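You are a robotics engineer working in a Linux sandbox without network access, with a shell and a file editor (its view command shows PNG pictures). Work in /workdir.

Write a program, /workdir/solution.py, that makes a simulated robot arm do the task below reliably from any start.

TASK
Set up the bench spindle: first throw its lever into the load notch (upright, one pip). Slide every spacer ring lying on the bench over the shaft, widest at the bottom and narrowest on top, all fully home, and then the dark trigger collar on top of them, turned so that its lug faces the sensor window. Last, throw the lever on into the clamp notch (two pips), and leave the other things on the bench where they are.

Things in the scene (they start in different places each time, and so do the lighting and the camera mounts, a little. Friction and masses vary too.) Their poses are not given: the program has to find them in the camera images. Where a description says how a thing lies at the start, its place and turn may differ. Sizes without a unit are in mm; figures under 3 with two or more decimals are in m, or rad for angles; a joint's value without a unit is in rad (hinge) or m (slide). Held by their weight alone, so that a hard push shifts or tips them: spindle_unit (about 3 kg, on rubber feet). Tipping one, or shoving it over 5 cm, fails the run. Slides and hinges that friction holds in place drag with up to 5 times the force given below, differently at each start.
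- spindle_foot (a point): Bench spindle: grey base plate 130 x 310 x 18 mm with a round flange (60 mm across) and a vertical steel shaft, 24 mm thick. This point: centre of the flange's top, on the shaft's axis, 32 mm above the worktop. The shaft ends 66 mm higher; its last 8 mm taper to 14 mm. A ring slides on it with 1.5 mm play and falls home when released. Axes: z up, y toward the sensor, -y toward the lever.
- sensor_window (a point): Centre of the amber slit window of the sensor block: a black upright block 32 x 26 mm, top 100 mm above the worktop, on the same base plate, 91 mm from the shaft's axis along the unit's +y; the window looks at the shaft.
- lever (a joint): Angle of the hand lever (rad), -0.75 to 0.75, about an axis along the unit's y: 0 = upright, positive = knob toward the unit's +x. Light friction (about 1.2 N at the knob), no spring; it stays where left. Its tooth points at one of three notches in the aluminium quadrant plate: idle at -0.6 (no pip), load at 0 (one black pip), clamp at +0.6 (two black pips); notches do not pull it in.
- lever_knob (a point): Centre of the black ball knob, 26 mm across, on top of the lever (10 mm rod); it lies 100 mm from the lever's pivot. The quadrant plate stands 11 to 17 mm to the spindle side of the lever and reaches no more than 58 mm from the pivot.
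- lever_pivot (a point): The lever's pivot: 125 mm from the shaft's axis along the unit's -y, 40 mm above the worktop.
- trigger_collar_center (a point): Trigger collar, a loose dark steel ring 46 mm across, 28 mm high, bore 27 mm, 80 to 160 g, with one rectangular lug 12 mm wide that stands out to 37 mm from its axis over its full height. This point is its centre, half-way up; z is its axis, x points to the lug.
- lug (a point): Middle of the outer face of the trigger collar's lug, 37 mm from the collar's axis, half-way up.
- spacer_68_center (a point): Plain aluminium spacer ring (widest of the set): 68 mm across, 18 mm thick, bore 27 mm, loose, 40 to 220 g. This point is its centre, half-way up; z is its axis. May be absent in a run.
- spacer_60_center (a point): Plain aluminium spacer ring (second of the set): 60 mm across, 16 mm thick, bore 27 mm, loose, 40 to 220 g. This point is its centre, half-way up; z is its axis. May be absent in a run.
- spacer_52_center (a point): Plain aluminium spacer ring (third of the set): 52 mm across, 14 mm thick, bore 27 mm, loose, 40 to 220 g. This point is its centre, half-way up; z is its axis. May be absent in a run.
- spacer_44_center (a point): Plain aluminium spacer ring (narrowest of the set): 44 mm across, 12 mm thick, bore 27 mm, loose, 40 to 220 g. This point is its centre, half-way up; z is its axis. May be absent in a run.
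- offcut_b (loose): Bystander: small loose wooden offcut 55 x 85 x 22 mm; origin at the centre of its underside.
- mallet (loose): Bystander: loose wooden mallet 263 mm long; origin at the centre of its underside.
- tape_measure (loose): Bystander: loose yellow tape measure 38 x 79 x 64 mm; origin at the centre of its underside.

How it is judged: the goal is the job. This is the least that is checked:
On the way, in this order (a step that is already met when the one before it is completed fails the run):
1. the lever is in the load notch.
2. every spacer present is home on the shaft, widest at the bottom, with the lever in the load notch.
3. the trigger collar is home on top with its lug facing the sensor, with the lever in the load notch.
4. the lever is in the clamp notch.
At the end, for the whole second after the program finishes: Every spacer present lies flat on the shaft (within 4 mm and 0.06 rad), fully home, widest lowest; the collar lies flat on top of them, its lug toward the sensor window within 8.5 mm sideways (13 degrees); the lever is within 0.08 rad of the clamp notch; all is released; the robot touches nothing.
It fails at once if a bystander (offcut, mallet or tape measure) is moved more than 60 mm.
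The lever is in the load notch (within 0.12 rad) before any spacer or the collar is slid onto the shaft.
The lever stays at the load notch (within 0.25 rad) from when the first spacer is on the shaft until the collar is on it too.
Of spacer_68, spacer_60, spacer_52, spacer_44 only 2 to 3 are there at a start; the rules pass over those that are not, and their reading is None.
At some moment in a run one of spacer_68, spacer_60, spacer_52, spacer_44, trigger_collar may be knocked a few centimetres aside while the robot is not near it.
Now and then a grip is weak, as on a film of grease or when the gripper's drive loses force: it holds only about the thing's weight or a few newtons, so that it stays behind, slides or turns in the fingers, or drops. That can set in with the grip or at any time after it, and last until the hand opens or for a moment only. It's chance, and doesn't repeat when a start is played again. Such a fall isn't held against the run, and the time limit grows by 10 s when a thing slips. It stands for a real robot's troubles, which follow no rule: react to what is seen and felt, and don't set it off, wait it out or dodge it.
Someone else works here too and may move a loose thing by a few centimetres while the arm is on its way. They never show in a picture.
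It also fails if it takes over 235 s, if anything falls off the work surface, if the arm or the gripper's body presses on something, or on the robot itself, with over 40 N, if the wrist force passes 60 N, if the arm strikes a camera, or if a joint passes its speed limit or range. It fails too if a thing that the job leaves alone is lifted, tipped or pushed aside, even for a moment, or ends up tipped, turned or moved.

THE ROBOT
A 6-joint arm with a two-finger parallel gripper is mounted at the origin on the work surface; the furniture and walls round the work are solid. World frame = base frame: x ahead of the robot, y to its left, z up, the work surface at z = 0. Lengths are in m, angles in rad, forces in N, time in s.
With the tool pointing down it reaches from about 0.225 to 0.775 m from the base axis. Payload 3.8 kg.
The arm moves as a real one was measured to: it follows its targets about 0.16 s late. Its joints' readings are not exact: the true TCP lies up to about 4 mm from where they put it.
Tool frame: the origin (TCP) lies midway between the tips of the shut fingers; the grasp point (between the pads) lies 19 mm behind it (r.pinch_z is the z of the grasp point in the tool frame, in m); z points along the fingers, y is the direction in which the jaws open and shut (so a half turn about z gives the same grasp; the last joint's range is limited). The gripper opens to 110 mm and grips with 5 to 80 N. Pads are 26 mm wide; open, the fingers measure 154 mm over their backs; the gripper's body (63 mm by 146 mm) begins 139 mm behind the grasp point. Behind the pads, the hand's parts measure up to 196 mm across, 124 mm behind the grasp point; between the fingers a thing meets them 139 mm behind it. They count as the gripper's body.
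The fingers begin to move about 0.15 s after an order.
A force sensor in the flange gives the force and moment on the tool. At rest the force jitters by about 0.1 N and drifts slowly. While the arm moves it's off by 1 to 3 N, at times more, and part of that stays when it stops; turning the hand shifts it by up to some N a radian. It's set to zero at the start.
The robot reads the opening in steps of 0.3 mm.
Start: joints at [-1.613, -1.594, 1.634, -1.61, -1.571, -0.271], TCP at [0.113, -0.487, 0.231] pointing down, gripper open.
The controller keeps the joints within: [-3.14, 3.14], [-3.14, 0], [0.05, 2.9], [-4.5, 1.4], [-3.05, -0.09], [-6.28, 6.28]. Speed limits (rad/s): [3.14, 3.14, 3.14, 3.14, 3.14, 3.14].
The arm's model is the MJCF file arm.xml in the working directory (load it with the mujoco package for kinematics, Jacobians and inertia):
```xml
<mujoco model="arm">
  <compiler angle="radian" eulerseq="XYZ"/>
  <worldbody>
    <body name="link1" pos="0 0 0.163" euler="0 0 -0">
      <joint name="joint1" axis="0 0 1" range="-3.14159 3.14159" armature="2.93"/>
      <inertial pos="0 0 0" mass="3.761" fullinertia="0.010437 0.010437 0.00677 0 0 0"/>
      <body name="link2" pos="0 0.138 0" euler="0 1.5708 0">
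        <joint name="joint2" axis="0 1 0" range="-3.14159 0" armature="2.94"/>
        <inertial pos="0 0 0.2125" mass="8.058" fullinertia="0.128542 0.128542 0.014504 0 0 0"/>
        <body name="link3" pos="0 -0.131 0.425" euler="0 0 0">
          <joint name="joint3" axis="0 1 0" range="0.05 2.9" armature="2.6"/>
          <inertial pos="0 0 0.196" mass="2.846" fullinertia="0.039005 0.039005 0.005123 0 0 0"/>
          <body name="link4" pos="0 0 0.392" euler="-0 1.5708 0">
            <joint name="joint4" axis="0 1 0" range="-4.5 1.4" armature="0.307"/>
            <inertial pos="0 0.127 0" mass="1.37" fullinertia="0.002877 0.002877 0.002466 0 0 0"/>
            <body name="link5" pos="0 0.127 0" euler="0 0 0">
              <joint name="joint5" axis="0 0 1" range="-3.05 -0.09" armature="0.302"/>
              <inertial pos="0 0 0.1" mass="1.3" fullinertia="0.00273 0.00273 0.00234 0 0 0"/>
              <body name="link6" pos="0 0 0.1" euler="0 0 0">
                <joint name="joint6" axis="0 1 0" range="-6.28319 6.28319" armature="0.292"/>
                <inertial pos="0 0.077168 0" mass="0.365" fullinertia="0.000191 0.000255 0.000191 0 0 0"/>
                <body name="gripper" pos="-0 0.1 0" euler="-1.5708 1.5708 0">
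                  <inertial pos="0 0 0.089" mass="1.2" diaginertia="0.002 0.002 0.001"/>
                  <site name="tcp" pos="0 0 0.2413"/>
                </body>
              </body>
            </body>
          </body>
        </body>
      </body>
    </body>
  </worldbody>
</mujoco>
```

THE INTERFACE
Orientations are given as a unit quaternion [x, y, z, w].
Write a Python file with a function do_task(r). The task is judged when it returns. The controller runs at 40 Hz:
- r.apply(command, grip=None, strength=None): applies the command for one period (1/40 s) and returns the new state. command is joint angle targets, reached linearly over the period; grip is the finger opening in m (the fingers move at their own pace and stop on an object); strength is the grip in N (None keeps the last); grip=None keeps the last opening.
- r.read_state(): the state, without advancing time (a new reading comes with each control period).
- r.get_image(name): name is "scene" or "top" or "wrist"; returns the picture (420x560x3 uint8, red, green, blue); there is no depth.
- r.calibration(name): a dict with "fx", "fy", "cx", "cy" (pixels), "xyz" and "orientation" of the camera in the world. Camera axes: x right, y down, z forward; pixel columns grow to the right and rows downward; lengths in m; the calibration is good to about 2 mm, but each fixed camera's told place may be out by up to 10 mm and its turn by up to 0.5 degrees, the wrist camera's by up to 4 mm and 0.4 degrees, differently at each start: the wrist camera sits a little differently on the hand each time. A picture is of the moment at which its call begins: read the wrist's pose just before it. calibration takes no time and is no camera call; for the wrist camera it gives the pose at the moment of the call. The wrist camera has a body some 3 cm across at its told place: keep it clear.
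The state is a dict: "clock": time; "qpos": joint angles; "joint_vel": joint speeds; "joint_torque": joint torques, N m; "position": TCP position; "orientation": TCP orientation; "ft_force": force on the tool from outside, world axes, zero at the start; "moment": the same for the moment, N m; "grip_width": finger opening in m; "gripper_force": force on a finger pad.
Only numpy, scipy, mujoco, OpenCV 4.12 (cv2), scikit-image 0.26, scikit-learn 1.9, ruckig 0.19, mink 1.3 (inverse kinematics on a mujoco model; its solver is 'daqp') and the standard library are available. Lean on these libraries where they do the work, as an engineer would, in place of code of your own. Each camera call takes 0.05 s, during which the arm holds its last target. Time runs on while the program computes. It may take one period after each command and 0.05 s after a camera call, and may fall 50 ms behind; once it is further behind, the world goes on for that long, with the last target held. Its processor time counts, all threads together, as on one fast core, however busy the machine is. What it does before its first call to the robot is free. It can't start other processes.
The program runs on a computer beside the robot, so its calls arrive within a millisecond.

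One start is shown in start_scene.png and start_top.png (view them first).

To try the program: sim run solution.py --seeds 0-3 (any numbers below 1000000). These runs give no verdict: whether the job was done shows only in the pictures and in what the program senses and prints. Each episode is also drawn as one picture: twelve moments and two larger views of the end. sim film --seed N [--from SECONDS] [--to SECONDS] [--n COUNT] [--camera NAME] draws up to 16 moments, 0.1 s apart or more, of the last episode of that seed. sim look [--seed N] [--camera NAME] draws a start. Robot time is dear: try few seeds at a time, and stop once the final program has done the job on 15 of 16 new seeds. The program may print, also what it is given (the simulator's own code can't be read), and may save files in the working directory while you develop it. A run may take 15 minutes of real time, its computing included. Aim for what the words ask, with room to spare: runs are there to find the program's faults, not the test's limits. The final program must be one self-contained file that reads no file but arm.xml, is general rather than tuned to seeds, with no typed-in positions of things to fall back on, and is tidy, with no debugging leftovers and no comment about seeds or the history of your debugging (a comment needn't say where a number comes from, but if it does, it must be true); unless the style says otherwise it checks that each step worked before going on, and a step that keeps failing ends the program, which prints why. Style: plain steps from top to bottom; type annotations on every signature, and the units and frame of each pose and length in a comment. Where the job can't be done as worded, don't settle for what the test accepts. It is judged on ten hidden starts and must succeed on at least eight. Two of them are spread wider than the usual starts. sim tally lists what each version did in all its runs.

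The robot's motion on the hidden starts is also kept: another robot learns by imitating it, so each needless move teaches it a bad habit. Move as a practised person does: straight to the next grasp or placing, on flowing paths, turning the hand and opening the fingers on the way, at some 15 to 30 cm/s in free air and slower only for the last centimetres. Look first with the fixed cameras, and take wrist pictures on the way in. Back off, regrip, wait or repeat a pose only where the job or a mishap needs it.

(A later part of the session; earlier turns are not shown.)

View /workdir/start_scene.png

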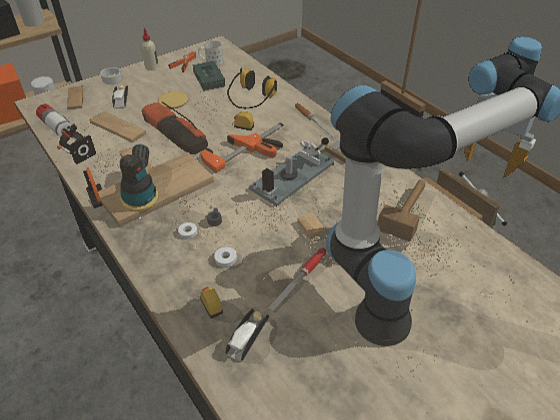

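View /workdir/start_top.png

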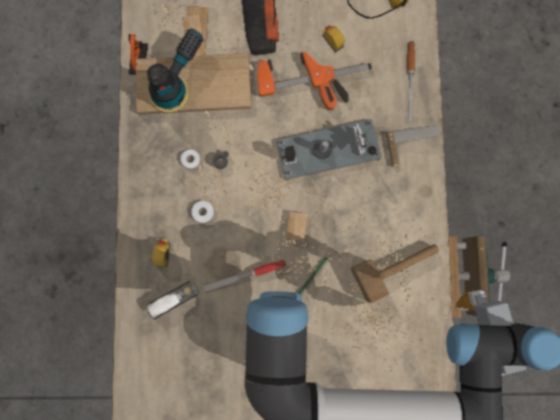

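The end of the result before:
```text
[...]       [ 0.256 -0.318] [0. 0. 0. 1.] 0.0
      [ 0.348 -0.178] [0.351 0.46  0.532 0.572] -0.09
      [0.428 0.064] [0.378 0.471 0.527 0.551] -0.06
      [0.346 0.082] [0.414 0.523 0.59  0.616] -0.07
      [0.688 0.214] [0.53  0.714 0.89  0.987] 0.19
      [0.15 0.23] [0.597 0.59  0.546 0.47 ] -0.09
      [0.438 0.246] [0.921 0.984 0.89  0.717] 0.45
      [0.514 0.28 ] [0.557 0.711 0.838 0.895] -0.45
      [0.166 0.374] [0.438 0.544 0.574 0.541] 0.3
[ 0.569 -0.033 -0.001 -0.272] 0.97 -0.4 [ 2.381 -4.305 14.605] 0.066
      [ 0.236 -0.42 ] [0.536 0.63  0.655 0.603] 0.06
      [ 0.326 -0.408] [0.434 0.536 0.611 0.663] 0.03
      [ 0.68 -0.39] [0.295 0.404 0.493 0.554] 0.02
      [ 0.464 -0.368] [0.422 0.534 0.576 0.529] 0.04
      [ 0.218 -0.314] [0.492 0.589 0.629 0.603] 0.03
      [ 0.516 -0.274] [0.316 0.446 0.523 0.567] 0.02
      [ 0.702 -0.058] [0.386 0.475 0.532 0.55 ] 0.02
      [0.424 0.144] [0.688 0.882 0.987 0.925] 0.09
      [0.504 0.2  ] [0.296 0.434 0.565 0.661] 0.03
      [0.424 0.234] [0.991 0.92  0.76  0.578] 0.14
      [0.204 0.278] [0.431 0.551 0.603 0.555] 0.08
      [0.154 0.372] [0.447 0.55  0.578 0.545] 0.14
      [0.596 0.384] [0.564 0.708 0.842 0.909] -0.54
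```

```bash
cd /workdir; python3 - <<'E'
s=open('dev/p1.py').read()
def rep(a,b):
    global s
    assert s.count(a)==1,a
    s=s.replace(a,b)
rep("# An edge list has a row [point (m), outward normal] per sample, in the frame of its thing.",
"# An edge list has a row [point (m), direction] per sample, in the frame of its thing.\n# Seen from the camera, the edges run anticlockwise round what they enclose.")
rep("[0, 0, z], spokes(count)])","[0, 0, z], np.cross([0, 0, 1], spokes(count))])")
a=s.index("def line_edges");b=s.index("def silhouette")
s=s[:a]+'''def line_edges(corners: list[tuple[float, float, float]], step: float) -> Array:
    """Edge list of a chain of corners, a sample per `step` (m)."""
    rows = []
    for start, end in zip(np.array(corners[:-1]), np.array(corners[1:])):
        length = np.linalg.norm(end - start)
        along = (end - start) / length
        rows += [[*(start + s * along), *along] for s in np.arange(step, length - step / 2, step)]
    return np.array(rows)


def facing(edges: Array, eye: Array) -> Array:
    """Which level edges have their upright wall turned to the eye (m, same frame)."""
    return np.cross(eye - edges[:, :3], edges[:, 3:])[:, 2] > 0


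'''+s[b:]
a=s.index("PLATE_EDGES =");b=s.index("@dataclass\nclass Ring")
s=s[:a]+'''PLATE_EDGES = line_edges([(*(PLATE_SIZE / 2 * side + [0, PLATE_CENTRE_Y]), PLATE_TOP)
                          for side in [(1, -1), (1, 1), (-1, 1), (-1, -1), (1, -1)]], 0.005)
LUG_EDGES = line_edges([(COLLAR_SIZE[0] / 2, -LUG_HALF_WIDTH, 0), (LUG_REACH, -LUG_HALF_WIDTH, 0),
                        (LUG_REACH, LUG_HALF_WIDTH, 0), (COLLAR_SIZE[0] / 2, LUG_HALF_WIDTH, 0)],
                       0.002)


'''+s[b:]
rep("points, tangents = edges[:, :3], np.cross([0, 0, 1], edges[:, 3:])","points, tangents = edges[:, :3], edges[:, 3:]")
rep("metal_on_wood: bool = False) -> Fit","bluer: int = 0) -> Fit")
rep("either side of the model's edges.\n","either side of the model's edges. `bluer` is\n    1 or -1 for a thing bluer or yellower than what lies behind it; 0 takes any kind of edge.\n")
rep("steps[..., 1] if metal_on_wood","bluer * steps[..., 1] if bluer")
rep("0.3 if metal_on_wood","0.3 if bluer")
rep("metal_on_wood=True","bluer=1")
a=s.index("def wrist_mount_error");b=s.index("def wrist_view")
s=s[:a]+'''def wrist_mount_error(view: View, state: dict[str, Any]) -> Array:
    """How far the wrist camera sits from its told place (m, tool frame), from the fingertips."""
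    tool = Rotation.from_quat(state["orientation"]).as_matrix()
    x, y = PAD_HALF_WIDTH, state["grip_width"] / 2
    pads = np.vstack([line_edges([(x, -y, 0.05), (x, -y, 0), (-x, -y, 0)], 0.0015),
                      line_edges([(-x, y, 0), (x, y, 0), (x, y, 0.05)], 0.0015)])
    told = flat_pose(*state["position"], np.arctan2(tool[1, 0], tool[0, 0]))
    fit = fit_edges(view, lambda eye: pads, told, np.array([0.004] * 3 + [1e-5] * 3), (16, 5, 3), bluer=-1)
    print(round(fit.support,2),end=' ')
    return tool.T @ (told - fit.pose)[:3]


'''+s[b:]
open('dev/p1.py','w').write(s)
E
cat > dev/t2.py <<'E'
import pickle,glob,time
from p1 import *
np.set_printoptions(precision=2,suppress=True,linewidth=170)
E=[]
for f in sorted(glob.glob('data/probe_*')):
    d=pickle.load(open(f,'rb'));E.append(wrist_mount_error(View(*d['wrist']),d['state']));print(E[-1]*1e3)
print(np.mean(E,0)*1e3)
out=[]
def draw(im,v,pts,c=(0,255,0)):
    for p in v.project(pts): cv2.circle(im,(int((p[0]+.5)*16*1.5-8),int((p[1]+.5)*16*1.5-8)),8,c,-1,cv2.LINE_AA,4)
for f,e in zip(sorted(glob.glob('data/hover*')),(E[5],E[6],E[4])):
    log,P=pickle.load(open(f,'rb'));top=View(*P[0][2:]);u=survey_unit(top);print('top',u*1e3)
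    rings=[Ring(*(COLLAR_SIZE if l<-.25 else SPACER_SIZES[k.argmax()]),flat_pose(*p,0),l<-.25) for p,k,l in survey_rings(top) if k.max()>.8 and k.min()>.3]
    for tag,st,cal,im in P:
        if tag in('top','scene'): continue
        t=time.process_time();v=wrist_view(st,cal,im,e);t1=time.process_time();F=fit_unit(v,u);t2=time.process_time()
        im=im[...,::-1].copy();im[np.isnan(v.layers[...,0]),0]=150;im=cv2.resize(im,None,fx=1.5,fy=1.5)
        if F.support>.5:
            print(tag,'unit',F.pose[:4]*1e3,round(F.support,2),round(t1-t,3),round(t2-t1,3))
            draw(im,v,to_world(F.pose,PLATE_EDGES[:,:3]))
            sp=np.array([.005,.005,1e-5,1e-5,1e-5,1e-5])
            for n,ef in(('flange',lambda eye:silhouette(circle_edges(.03,.032,60),.014,eye)),('tip',lambda eye:circle_edges(.007,.098,30))):
                G=fit_edges(v,ef,F.pose,sp,(4,3,2));print('     ',n,to_local(F.pose,G.pose[:3])*1e3,round(G.support,2));draw(im,v,to_world(F.pose,ef(to_local(F.pose,v.eye))[:,:3]))
            try:
                a=find_lever(v,F.pose);print('      lever',a);draw(im,v,knob_centre(F.pose,a)+.013*spokes(20)@v.axes.T)
            except StepFailed as x: print(x)
        for r in rings:
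            c=np.r_[r.pose[:2],r.thickness];px=v.project(c)
            if 0<px[0]<560 and 0<px[1]<420:
                t=time.process_time();g=find_rims(v,r,c,.06)
                if r.is_collar: g[3]=find_lug(v,g)
                F=fit_ring(v,r,g);t=time.process_time()-t;G=fit_ring(v,r,g,.2,.005)
                print(tag,r,F.pose[:4]*1e3,round(F.support,2),round(brightness(v,F.pose,r.diameter),2),G.pose*1e3,round(t,3))
                draw(im,v,to_world(F.pose,r.visible_edges(to_local(F.pose,v.eye))[::2,:3]))
        out.append(im)
cv2.imwrite('pics/t.png',np.vstack([np.hstack([out[i],out[j]]) for i,j in((1,8),(24,30))]))
E
python3 dev/t2.py
```

View /workdir/pics/t.png

```text
0.97 [-1.7   0.52  2.51]
0.98 [-1.15 -3.18  1.84]
0.99 [-2.27  0.2   0.8 ]
0.99 [ 0.59 -0.5   3.02]
1.0 [ 1.2  -0.31 -1.7 ]
1.0 [ 3.49  0.5  -0.26]
1.0 [0.37 0.65 4.59]
0.99 [ 0.21 -1.27  2.53]
0.98 [-0.4  -1.63  2.24]
1.0 [0.61 1.34 2.08]
1.0 [-1.78 -3.06 -0.35]
0.99 [-2.79  1.12 -0.01]
0.99 [ 1.86 -1.01  4.25]
0.99 [-1.19  0.26  1.92]
1.0 [0.43 1.87 2.73]
1.0 [ 0.63 -4.26  3.77]
[-0.12 -0.55  1.87]
top [ 651.75 -103.34   -0.52 -136.33    0.      0.  ]
lever unit [ 655.4  -103.48   -1.89 -131.98] 0.9 0.089 0.006
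      flange [ 0.91  1.06 -0.  ] 0.87
      tip [-0.02  1.2   0.  ] 1.0
      lever -0.6974999999999999
shaft unit [ 655.44 -103.99   -2.67 -128.1 ] 0.93 0.071 0.007
      flange [-0.06  0.72 -0.  ] 0.82
      tip [-0.16  1.21  0.  ] 1.0
      lever -0.7100000000000001
shaft the 60 mm spacer [634.14   7.11  16.03  -0.  ] 0.19 -0.38 [ 634.94    7.95   18.38   -0.   -182.62   96.63] 0.027
moving unit [ 656.12 -103.88   -2.98 -128.58] 0.92 0.074 0.007
      flange [ 0.56 -0.51 -0.  ] 0.85
      tip [ 0.7  -0.47  0.  ] 1.0
the lever's knob is not to be seen
moving the 60 mm spacer [571.62  94.41  14.85   0.  ] 0.91 0.15 [571.4   96.97   8.8    0.    43.29   6.05] 0.02
moving the collar [307. 131.  28.   0.] 0.0 0.0 [307. 131.  28.   0.   0.   0.] 0.023
ring unit [ 656.93 -103.78   -2.74 -129.97] 0.73 0.033 0.006
      flange [0. 0. 0.] 0.0
      tip [0. 0. 0.] 0.0
the lever's knob is not to be seen
ring the 60 mm spacer [572.18  94.52  14.86   0.  ] 0.89 0.61 [572.38  95.23  10.19   0.    50.29 -10.22] 0.021
ring the collar [ 392.74  181.11   28.02 5445.43] 0.2 -0.01 [ 392.68  180.88   28.42 5445.43  -79.79   30.14] 0.02
ring the 68 mm spacer [479.42 232.9   17.65   0.  ] 0.81 0.16 [478.61 237.83  10.37   0.     5.08  17.85] 0.023
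moving the 60 mm spacer [573.1   94.5   14.56   0.  ] 0.86 0.12 [575.06  94.6    8.53   0.     2.86 -61.36] 0.02
moving the collar [ 391.64  214.23   27.7  4166.65] 0.79 -0.58 [ 391.51  214.7    25.01 4152.43   42.42   13.56] 0.019
moving the 68 mm spacer [480.47 234.    16.54   0.  ] 0.92 0.23 [480.92 236.16  11.29   0.    33.02 -10.74] 0.022
ring the collar [ 392.59  214.33   27.   4147.47] 0.79 -0.6 [ 392.74  214.76   22.79 4142.52   51.1    -9.97] 0.02
ring the 68 mm spacer [481.3  234.46  17.48   0.  ] 0.94 0.11 [482.3  235.36  12.97   0.    32.77 -17.  ] 0.022
moving the 60 mm spacer [573.48  94.39  14.5    0.  ] 0.76 0.09 [576.05  93.51   8.32   0.   -18.94 -54.31] 0.022
moving the collar [ 392.25  214.26   27.33 4149.06] 0.76 -0.67 [ 392.26  214.57   23.08 4140.67   39.12   15.47] 0.02
moving the 68 mm spacer [480.86 234.06  16.74   0.  ] 0.94 0.27 [481.27 234.92  12.64   0.    33.08 -34.76] 0.023
moving the 52 mm spacer [457.75 413.07  13.83   0.  ] 0.8 0.24 [458.12 415.73  11.15   0.    65.64 -17.31] 0.02
ring the 60 mm spacer [573.04  93.98  15.23   0.  ] 0.8 0.1 [574.36  93.49  10.62   0.   -26.35 -52.13] 0.02
ring the collar [ 391.99  214.22   26.91 4156.52] 0.76 -0.64 [ 391.42  214.71   22.12 4148.75   26.39   24.64] 0.019
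ring the 68 mm spacer [480.54 233.97  16.42   0.  ] 0.97 0.44 [480.4  233.49  14.52   0.    79.63 -23.33] 0.021
ring the 52 mm spacer [457.7  413.07  13.28   0.  ] 0.78 0.23 [457.52 418.16   6.65   0.    49.6  -14.62] 0.019
moving the collar [392.37 213.53  27.8  180.83] 0.59 -0.65 [392.2  213.64  23.67 152.36 -21.09  30.  ] 0.02
moving the 68 mm spacer [480.95 233.42  16.98   0.  ] 0.9 0.03 [480.95 233.45  13.47   0.   -30.98 -32.68] 0.021
moving the 52 mm spacer [457.88 413.36  12.96   0.  ] 0.91 0.3 [457.97 415.9    6.8    0.    49.21  -0.97] 0.019
ring the 52 mm spacer [458.18 413.41  12.92   0.  ] 0.95 0.38 [458.29 413.59   9.54   0.    70.36  -2.19] 0.019
top [ 518.34 -149.64   -0.37  -70.35    0.      0.  ]
moving unit [ 514.33 -143.8    -0.46  -69.16] 0.7 0.003 0.006
      flange [0. 0. 0.] 0.0
      tip [0. 0. 0.] 0.0
the lever's knob is not to be seen
lever unit [ 516.81 -145.64   -1.65  -73.84] 0.95 0.058 0.006
      flange [ 1.06  0.56 -0.  ] 0.83
      tip [-0.16  0.56  0.  ] 1.0
      lever -0.5924999999999999
shaft unit [ 517.68 -146.8    -3.06  -69.43] 0.94 0.004 0.005
      flange [-0.07  0.93 -0.  ] 0.9
      tip [-0.28  1.05  0.  ] 1.0
      lever -0.6124999999999998
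moving unit [ 519.   -147.08   -2.83  -70.36] 0.9 0.003 0.006
      flange [ 0.02 -0.31  0.  ] 1.0
      tip [0. 0. 0.] 0.0
the lever's knob is not to be seen
moving the 68 mm spacer [520.28  77.25  16.43   0.  ] 0.95 0.15 [520.4   79.72  11.     0.    40.25  -4.81] 0.021
ring unit [ 519.97 -146.79   -1.92  -67.71] 0.67 0.009 0.006
      flange [0. 0. 0.] 0.0
      tip [0. 0. 0.] 0.0
the lever's knob is not to be seen
ring the 68 mm spacer [520.98  77.1   16.63   0.  ] 0.94 -0.04 [521.02  77.54  13.2    0.    44.53  -8.15] 0.021
ring the 60 mm spacer [652.62 199.83  15.94   0.  ] 0.54 0.13 [652.92 201.45  15.66   0.   -55.29 -72.9 ] 0.02
ring the 52 mm spacer [468.73 249.95  13.42   0.  ] 0.88 0.23 [467.78 255.11   6.38   0.    45.53   0.01] 0.019
moving the 68 mm spacer [521.18  76.29  16.6    0.  ] 0.89 0.2 [521.29  76.28  13.74   0.    15.19  63.7 ] 0.021
moving the 60 mm spacer [652.74 200.18  15.05   0.  ] 0.93 0.16 [653.57 202.32   9.33   0.    39.43 -33.92] 0.02
moving the 52 mm spacer [480.36 159.67  14.04  -0.  ] 0.09 -0.01 [480.99 158.85  13.85   0.   110.9  143.45] 0.019
ring the 68 mm spacer [521.33  75.58  17.36   0.  ] 0.84 0.15 [519.85  75.53  12.23   0.   -15.13  33.44] 0.022
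ring the 60 mm spacer [652.77 199.77  14.9    0.  ] 0.91 -0.07 [652.79 199.92  11.69   0.    72.03  -7.09] 0.02
ring the 52 mm spacer [469.37 248.77  12.82   0.  ] 0.77 0.3 [465.45 251.95   5.17   0.    15.99  36.43] 0.02
ring the collar [ 460.32  301.17   27.94 4987.75] 0.14 0.02 [ 458.22  301.58   27.68 4990.31   35.9    -5.65] 0.02
moving the 60 mm spacer [653.77 200.54  14.69   0.  ] 0.86 0.11 [655.5  201.35   9.47   0.    14.34 -54.13] 0.02
moving the 52 mm spacer [469.6  250.02  13.32   0.  ] 0.88 0.33 [469.82 249.45   8.68   0.   183.06  90.68] 0.022
moving the collar [ 445.76  374.36   27.88 5284.87] 0.63 -0.74 [ 445.    377.68   23.63 5291.55   43.67   30.77] 0.019
ring the 60 mm spacer [654.71 200.89  15.69   0.  ] 0.9 0.15 [656.5  201.31  12.01   0.    11.44 -50.24] 0.02
ring the 52 mm spacer [470.3  250.55  12.93   0.  ] 0.92 0.17 [470.43 251.35   8.05   0.    58.57 -10.37] 0.019
ring the collar [ 446.27  376.15   27.17 1950.28] 0.68 -0.72 [ 446.01  381.77   18.6  1958.76   47.51   -0.72] 0.019
moving the 52 mm spacer [470.9  250.46  12.82   0.  ] 0.96 0.2 [471.02 250.49   8.86   0.    14.23 -26.27] 0.02
moving the collar [ 446.9   376.52   26.91 1953.35] 0.69 -0.74 [ 446.92  378.85   20.57 1953.7    48.92   -5.78] 0.022
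ring the 52 mm spacer [471.31 250.25  13.24   0.  ] 0.89 0.25 [471.91 249.71   7.14   0.   -49.18 -47.92] 0.024
ring the collar [ 447.47  376.73   27.05 1956.69] 0.76 -0.97 [ 447.45  377.38   22.57 1948.63   41.98  -13.23] 0.019
top [ 552.36 -140.8    -0.62 -259.81    0.      0.  ]
moving unit [ 561.49 -141.64   -0.64 -241.9 ] 0.65 0.003 0.006
      flange [0. 0. 0.] 0.0
      tip [0. 0. 0.] 0.0
the lever's knob is not to be seen
lever unit [ 563.94 -144.44   -2.14 -246.37] 0.95 0.043 0.005
      flange [ 0.94  0.86 -0.  ] 0.88
      tip [0.29 1.35 0.  ] 0.33
      lever -0.6249999999999999
shaft unit [ 564.85 -145.41   -2.7  -244.39] 0.9 0.003 0.005
      flange [ 0.1   0.56 -0.  ] 0.95
      tip [-0.1   0.75  0.  ] 1.0
      lever -0.6349999999999999
moving unit [ 567.02 -145.33   -3.31 -243.61] 0.89 0.028 0.006
      flange [ 0.76 -0.97 -0.  ] 0.88
      tip [0. 0. 0.] 0.0
the lever's knob is not to be seen
moving the 60 mm spacer [492.2  101.71  14.6    0.  ] 0.9 0.13 [492.34 104.37   8.75   0.    35.55 -16.57] 0.02
ring the 60 mm spacer [493.47 101.7   14.96   0.  ] 0.86 0.18 [493.67 101.86  11.66   0.    59.57 -22.86] 0.02
ring the collar [ 587.33  235.27   27.92 3663.77] 0.27 -0.05 [ 587.81  236.14   26.39 3662.      2.79   -9.07] 0.019
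ring the 52 mm spacer [522.96 260.51  12.83   0.  ] 0.89 0.13 [524.12 264.45   6.97   0.    25.69  -8.62] 0.019
moving the 60 mm spacer [493.36 100.67  14.83   0.  ] 0.87 0.38 [492.84 100.68  11.07   0.    10.55  20.33] 0.021
moving the collar [ 673.59  220.7    27.58 3919.9 ] 0.82 -0.67 [ 674.81  222.55   22.24 3925.3    35.02  -30.69] 0.019
moving the 52 mm spacer [522.58 258.82  13.95  -0.  ] 0.53 0.15 [522.83 259.24  13.71   0.   -27.48  70.5 ] 0.019
moving the 44 mm spacer [632.7  332.39  11.09   0.  ] 0.91 0.24 [633.71 336.27   5.51   0.    15.67 -18.76] 0.018
ring the collar [ 673.61  220.43   27.09 3930.12] 0.84 -0.68 [ 673.93  220.93   23.07 3921.02   32.    -17.94] 0.019
ring the 52 mm spacer [523.12 258.63  12.68   0.  ] 0.91 0.15 [521.21 260.75   6.42   0.    28.44  13.91] 0.019
ring the 44 mm spacer [632.75 331.91  10.9    0.  ] 0.92 0.23 [632.72 335.62   4.11   0.    33.95 -10.16] 0.017
moving the collar [ 674.4   221.24   27.27 3935.4 ] 0.73 -0.74 [ 675.71  221.71   23.14 3933.8    13.92  -43.6 ] 0.02
moving the 52 mm spacer [523.84 259.36  13.02   0.  ] 0.9 0.25 [523.81 260.03   8.62   0.    78.24  21.95] 0.019
moving the 44 mm spacer [633.63 332.68  10.98   0.  ] 0.96 0.24 [635.24 335.7    4.7    0.    26.02 -26.34] 0.018
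ring the collar [ 675.06  221.43   27.08 3918.59] 0.69 -0.73 [ 678.03  222.15   21.4  3935.24   10.91  -54.03] 0.02
ring the 52 mm spacer [524.36 259.82  12.96   0.  ] 0.89 0.25 [524.39 259.97   9.25   0.    88.94 -43.08] 0.019
ring the 44 mm spacer [634.15 332.77  11.83   0.  ] 0.93 0.2 [635.32 334.3    9.14   0.   -32.25 -50.39] 0.017
moving the collar [ 674.83  220.63   27.11 3913.61] 0.68 -0.7 [ 676.02  220.69   22.78 3932.07    3.53  -54.26] 0.02
moving the 52 mm spacer [524.28 259.12  13.08   0.  ] 0.95 0.35 [524.14 259.3    9.32   0.    41.    25.23] 0.019
moving the 44 mm spacer [634.12 332.42  10.93   0.  ] 0.99 0.3 [635.29 334.14   4.95   0.    38.11 -34.71] 0.017
ring the collar [ 675.04  220.19   27.13 3917.61] 0.79 -0.75 [ 675.38  219.98   23.5  3928.01   -6.81  -41.43] 0.02
ring the 52 mm spacer [524.26 258.8   13.01   0.  ] 0.87 0.4 [523.61 258.85   8.26   0.     6.63  36.99] 0.019
ring the 44 mm spacer [634.06 331.79  11.16   0.  ] 0.89 0.34 [634.15 332.     7.43   0.   110.38 -46.38] 0.018
```

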